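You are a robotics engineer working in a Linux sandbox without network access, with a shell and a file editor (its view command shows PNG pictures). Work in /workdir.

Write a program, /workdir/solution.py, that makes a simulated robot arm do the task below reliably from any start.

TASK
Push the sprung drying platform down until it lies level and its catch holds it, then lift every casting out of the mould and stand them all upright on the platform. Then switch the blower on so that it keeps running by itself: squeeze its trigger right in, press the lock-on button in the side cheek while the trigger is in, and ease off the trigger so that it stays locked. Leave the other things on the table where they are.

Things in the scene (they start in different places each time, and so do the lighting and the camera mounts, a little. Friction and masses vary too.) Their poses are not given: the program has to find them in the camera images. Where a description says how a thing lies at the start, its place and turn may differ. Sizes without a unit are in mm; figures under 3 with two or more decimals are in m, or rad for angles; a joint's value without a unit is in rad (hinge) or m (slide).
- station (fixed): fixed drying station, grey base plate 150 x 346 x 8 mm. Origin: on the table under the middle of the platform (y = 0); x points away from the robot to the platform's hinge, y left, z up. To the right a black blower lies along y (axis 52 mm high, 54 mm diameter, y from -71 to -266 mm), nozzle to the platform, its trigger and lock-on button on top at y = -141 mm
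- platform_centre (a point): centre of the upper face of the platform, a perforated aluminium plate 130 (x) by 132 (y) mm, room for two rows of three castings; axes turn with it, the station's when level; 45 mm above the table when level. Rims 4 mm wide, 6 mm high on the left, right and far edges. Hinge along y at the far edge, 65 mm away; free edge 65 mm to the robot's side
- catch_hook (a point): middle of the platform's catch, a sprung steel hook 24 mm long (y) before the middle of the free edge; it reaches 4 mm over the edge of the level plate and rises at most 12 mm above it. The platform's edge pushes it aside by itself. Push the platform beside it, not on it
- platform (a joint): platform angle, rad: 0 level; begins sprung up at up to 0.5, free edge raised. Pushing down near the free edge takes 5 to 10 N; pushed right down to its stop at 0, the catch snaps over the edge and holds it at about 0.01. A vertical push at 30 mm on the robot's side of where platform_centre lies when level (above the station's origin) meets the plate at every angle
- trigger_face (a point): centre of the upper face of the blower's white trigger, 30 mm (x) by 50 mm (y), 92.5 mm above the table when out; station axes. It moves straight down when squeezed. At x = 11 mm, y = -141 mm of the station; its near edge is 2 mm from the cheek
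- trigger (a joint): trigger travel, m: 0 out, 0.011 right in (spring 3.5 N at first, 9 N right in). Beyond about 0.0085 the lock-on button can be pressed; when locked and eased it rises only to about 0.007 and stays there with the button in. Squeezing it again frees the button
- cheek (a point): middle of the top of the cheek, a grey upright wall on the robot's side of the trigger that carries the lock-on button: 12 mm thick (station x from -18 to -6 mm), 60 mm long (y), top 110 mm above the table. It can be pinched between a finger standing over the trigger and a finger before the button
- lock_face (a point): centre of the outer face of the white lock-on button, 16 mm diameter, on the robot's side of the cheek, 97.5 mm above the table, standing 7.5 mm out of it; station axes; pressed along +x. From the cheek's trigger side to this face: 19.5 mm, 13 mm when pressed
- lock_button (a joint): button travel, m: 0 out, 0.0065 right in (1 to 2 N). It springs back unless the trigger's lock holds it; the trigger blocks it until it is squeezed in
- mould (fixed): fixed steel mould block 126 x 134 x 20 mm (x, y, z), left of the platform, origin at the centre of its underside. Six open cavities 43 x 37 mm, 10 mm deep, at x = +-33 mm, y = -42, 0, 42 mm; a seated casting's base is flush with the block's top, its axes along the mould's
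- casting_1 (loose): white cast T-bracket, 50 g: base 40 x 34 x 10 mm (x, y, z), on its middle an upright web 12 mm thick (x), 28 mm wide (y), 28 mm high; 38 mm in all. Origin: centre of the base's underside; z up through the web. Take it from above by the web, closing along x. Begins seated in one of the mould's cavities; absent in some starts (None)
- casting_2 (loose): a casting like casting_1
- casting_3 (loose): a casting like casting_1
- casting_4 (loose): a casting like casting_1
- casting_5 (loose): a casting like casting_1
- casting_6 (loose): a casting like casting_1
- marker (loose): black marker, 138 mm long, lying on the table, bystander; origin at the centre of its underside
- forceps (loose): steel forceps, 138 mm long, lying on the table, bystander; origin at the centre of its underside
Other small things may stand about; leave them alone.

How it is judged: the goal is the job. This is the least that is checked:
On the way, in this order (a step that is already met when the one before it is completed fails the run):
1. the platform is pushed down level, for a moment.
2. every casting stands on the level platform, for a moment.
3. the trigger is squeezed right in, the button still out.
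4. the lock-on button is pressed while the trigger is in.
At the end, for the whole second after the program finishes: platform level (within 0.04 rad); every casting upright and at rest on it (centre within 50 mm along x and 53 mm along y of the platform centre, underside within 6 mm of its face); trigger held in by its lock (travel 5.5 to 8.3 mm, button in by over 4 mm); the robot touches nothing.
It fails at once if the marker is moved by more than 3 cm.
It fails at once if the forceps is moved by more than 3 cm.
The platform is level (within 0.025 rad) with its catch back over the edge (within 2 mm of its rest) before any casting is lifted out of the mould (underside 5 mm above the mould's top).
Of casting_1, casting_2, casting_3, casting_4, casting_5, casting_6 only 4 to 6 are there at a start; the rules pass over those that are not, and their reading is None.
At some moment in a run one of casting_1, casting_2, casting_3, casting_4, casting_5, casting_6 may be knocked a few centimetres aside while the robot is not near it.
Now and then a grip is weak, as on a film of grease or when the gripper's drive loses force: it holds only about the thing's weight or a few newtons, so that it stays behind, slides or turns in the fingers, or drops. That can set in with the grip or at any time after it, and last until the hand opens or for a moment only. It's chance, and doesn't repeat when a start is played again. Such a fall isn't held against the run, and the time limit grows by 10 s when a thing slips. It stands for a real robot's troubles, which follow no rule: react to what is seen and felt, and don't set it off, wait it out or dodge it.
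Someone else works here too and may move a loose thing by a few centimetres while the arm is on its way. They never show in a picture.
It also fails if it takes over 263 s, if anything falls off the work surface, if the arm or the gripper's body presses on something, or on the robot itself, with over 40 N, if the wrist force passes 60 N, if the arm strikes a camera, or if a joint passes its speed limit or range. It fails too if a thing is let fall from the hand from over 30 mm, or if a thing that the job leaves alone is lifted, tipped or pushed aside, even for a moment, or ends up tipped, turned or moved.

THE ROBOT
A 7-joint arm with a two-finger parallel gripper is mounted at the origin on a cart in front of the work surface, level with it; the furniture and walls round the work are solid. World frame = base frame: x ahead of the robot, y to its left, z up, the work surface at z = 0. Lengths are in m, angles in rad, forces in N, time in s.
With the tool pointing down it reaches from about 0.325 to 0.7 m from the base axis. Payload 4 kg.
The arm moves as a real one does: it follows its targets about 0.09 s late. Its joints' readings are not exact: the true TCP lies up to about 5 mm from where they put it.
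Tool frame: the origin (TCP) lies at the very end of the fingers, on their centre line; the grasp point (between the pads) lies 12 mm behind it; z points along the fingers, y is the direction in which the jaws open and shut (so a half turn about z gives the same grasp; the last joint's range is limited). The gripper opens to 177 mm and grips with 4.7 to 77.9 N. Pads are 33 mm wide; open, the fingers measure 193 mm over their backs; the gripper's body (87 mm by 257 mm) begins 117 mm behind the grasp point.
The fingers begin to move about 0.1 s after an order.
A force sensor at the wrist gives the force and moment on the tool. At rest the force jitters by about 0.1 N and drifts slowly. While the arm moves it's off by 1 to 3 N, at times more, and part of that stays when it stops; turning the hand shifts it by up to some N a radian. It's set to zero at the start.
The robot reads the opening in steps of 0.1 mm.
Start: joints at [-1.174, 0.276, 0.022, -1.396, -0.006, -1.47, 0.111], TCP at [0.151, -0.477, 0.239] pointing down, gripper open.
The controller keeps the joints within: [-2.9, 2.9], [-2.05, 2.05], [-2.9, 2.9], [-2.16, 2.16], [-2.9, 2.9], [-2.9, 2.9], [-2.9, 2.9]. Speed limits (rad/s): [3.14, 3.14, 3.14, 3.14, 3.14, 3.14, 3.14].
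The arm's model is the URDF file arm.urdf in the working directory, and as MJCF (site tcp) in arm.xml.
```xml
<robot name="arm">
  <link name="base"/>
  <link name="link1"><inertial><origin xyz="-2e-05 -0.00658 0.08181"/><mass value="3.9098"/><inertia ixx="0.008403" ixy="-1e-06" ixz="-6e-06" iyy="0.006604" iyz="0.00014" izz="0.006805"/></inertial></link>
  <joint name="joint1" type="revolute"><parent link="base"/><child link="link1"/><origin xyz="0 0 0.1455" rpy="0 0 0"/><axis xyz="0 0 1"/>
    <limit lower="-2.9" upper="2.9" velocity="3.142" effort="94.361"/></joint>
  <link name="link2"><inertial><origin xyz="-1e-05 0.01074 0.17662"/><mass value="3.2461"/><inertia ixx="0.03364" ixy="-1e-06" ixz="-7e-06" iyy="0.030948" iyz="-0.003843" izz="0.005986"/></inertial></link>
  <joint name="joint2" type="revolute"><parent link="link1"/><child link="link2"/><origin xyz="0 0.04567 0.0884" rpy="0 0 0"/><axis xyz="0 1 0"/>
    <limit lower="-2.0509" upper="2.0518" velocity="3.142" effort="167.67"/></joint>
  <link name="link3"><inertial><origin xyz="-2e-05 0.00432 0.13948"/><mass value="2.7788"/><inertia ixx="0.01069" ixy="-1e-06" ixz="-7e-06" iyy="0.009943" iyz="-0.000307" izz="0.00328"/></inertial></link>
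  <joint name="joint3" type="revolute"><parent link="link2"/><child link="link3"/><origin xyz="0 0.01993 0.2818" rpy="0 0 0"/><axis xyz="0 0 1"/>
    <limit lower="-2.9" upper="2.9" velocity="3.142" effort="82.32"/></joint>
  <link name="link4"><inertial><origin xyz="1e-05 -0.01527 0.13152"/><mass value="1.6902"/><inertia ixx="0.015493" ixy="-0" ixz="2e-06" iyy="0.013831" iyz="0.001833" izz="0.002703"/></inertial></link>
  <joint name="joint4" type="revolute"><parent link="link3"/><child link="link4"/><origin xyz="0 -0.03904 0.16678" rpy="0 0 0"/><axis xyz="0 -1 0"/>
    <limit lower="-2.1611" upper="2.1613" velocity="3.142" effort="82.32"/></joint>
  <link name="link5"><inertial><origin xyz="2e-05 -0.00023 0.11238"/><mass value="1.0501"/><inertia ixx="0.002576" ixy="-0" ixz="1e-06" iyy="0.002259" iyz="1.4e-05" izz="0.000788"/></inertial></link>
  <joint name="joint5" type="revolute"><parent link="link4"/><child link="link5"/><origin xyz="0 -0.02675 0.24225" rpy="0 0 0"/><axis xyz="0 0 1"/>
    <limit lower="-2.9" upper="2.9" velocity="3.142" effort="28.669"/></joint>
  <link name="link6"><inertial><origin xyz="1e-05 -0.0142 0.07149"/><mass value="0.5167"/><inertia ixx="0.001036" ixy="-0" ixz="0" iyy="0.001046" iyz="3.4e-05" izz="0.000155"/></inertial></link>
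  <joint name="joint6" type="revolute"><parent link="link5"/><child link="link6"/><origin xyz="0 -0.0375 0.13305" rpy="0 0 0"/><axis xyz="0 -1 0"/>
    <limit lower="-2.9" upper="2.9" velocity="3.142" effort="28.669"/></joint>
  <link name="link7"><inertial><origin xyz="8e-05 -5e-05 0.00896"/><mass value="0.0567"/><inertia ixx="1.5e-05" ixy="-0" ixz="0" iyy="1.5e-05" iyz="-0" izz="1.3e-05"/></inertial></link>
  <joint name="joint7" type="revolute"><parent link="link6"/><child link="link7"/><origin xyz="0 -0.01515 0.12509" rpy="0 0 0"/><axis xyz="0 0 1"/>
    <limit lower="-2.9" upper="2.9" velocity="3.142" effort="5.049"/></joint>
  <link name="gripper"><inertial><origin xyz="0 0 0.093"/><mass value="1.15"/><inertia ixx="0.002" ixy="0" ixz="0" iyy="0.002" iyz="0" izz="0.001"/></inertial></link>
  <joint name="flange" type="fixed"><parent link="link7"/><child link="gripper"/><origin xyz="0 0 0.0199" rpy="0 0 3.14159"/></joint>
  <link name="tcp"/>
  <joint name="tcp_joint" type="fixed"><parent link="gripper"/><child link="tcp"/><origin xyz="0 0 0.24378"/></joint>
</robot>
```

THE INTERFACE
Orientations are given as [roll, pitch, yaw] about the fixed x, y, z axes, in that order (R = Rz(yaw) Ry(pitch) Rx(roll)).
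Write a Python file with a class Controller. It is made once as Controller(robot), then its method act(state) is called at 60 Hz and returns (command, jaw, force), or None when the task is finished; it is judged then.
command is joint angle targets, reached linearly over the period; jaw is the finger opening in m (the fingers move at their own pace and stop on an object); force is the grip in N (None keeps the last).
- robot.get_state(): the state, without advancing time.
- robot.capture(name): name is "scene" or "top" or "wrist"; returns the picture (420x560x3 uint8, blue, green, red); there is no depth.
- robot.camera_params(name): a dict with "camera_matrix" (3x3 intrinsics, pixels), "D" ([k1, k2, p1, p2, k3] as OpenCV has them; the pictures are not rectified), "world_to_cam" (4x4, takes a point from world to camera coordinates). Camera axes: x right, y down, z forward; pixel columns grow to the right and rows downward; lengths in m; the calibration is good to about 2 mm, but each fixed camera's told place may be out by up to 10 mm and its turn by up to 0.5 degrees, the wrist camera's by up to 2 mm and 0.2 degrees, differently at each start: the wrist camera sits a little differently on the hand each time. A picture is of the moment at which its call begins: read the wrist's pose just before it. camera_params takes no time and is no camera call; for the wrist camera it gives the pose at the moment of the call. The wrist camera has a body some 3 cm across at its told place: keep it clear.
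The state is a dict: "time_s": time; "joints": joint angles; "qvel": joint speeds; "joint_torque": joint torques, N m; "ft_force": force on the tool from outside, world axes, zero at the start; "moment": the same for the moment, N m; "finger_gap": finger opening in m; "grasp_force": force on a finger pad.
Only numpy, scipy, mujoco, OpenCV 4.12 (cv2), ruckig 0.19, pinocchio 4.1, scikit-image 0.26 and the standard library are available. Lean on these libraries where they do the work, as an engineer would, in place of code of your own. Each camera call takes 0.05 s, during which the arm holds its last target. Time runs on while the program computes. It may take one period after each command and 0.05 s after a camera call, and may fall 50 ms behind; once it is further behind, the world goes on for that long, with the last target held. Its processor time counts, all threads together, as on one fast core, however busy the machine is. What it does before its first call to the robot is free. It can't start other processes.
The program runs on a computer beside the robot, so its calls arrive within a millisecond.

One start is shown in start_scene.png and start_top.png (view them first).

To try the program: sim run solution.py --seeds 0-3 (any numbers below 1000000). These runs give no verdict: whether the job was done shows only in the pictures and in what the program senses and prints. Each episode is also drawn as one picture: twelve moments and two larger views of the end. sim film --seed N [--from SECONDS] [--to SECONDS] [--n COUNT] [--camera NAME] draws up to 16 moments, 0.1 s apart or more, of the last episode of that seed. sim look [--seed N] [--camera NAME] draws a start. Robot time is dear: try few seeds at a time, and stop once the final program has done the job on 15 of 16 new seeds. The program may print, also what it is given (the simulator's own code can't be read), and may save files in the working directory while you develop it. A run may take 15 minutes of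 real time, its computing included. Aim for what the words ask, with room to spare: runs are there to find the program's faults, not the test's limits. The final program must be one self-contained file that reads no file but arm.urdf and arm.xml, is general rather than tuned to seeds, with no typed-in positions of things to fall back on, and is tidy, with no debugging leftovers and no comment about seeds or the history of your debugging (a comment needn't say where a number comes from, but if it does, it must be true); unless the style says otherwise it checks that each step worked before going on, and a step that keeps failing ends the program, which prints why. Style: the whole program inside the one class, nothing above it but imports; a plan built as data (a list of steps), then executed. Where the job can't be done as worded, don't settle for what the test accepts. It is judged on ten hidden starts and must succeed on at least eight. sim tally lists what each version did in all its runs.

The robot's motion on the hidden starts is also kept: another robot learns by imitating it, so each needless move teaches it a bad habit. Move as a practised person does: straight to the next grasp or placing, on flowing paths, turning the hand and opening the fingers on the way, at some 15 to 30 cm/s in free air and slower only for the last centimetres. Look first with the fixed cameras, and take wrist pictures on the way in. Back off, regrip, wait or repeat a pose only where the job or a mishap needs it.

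View /workdir/start_scene.png

View /workdir/start_top.png

```bash
cd /workdir; ls -la; cat arm.xml; sim --help; sim run --help; sim look --help; sim film --help; nproc
```

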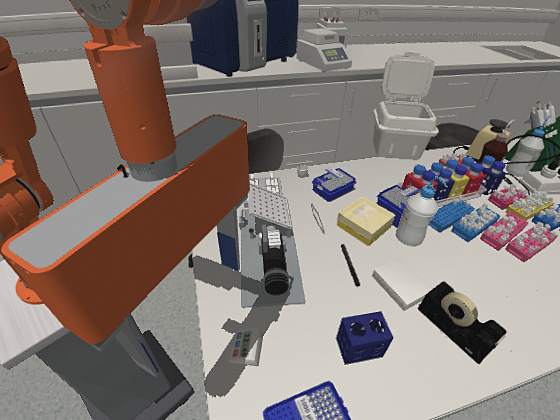

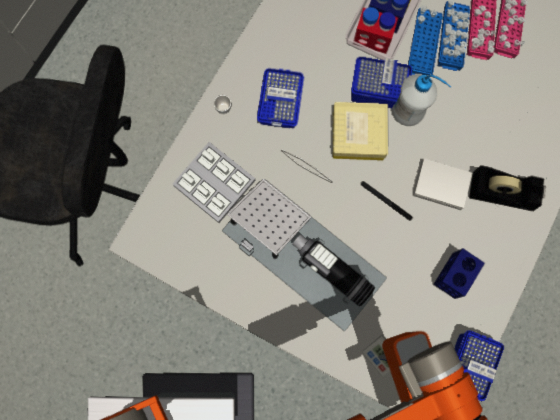

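```text
total 720
drwxr-xr-x  3 agent agent   4096 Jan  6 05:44 .
drwxr-xr-x 23 root  root    4096 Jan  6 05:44 ..
-rw-r--r--  1 agent agent   3474 Jan  1  1970 arm.urdf
-rw-r--r--  1 agent agent   2416 Jan  1  1970 arm.xml
drwxr-xr-x  2 agent agent   4096 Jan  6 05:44 pics
-rw-r--r--  1 agent agent 356469 Jan  1  1970 start_scene.png
-rw-r--r--  1 agent agent 354702 Jan  1  1970 start_top.png
<mujoco model="arm">
  <compiler angle="radian" eulerseq="XYZ"/>
  <worldbody>
    <body name="link1" pos="0 0 0.1455" euler="0 0 0">
      <joint name="joint1" axis="0 0 1" range="-2.9 2.9" armature="0.491"/>
      <inertial pos="-2e-05 -0.00658 0.08181" mass="3.9098" fullinertia="0.008403 0.006604 0.006805 -1e-06 -6e-06 0.00014"/>
      <body name="link2" pos="0 0.04567 0.0884" euler="0 0 0">
        <joint name="joint2" axis="0 1 0" range="-2.0509 2.0518" armature="0.899"/>
        <inertial pos="-1e-05 0.01074 0.17662" mass="3.2461" fullinertia="0.03364 0.030948 0.005986 -1e-06 -7e-06 -0.003843"/>
        <body name="link3" pos="0 0.01993 0.2818" euler="0 0 0">
          <joint name="joint3" axis="0 0 1" range="-2.9 2.9" armature="0.234"/>
          <inertial pos="-2e-05 0.00432 0.13948" mass="2.7788" fullinertia="0.01069 0.009943 0.00328 -1e-06 -7e-06 -0.000307"/>
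          <body name="link4" pos="0 -0.03904 0.16678" euler="0 0 0">
            <joint name="joint4" axis="0 -1 0" range="-2.1611 2.1613" armature="0.274"/>
            <inertial pos="1e-05 -0.01527 0.13152" mass="1.6902" fullinertia="0.015493 0.013831 0.002703 -0 2e-06 0.001833"/>
            <body name="link5" pos="0 -0.02675 0.24225" euler="0 0 0">
              <joint name="joint5" axis="0 0 1" range="-2.9 2.9" armature="0.0426"/>
              <inertial pos="2e-05 -0.00023 0.11238" mass="1.0501" fullinertia="0.002576 0.002259 0.000788 -0 1e-06 1.4e-05"/>
              <body name="link6" pos="0 -0.0375 0.13305" euler="0 0 0">
                <joint name="joint6" axis="0 -1 0" range="-2.9 2.9" armature="0.0416"/>
                <inertial pos="1e-05 -0.0142 0.07149" mass="0.5167" fullinertia="0.001036 0.001046 0.000155 -0 0 3.4e-05"/>
                <body name="link7" pos="0 -0.01515 0.12509" euler="0 0 0">
                  <joint name="joint7" axis="0 0 1" range="-2.9 2.9" armature="0.0058"/>
                  <inertial pos="8e-05 -5e-05 0.00896" mass="0.0567" fullinertia="1.5e-05 1.5e-05 1.3e-05 -0 0 -0"/>
                  <body name="gripper" pos="0 0 0.0199" euler="0 0 3.14159">
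                    <inertial pos="0 0 0.093" mass="1.15" diaginertia="0.002 0.002 0.001"/>
                    <site name="tcp" pos="0 0 0.24378"/>
                  </body>
                </body>
              </body>
            </body>
          </body>
        </body>
      </body>
    </body>
  </worldbody>
</mujoco>usage: sim [-h] {run,look,film,tally} ...

positional arguments:
  {run,look,film,tally}

options:
  -h, --help            show this help message and exit
usage: sim run [-h] [--seeds SEEDS] [--film] program

positional arguments:
  program

options:
  -h, --help     show this help message and exit
  --seeds SEEDS
  --film
usage: sim look [-h] [--seed SEED] [--camera CAMERA]

options:
  -h, --help       show this help message and exit
  --seed SEED
  --camera CAMERA
usage: sim film [-h] [--seed SEED] [--from START] [--to STOP] [--n N]
                [--camera CAMERA]

options:
  -h, --help       show this help message and exit
  --seed SEED
  --from START
  --to STOP
  --n N
  --camera CAMERA
4
```

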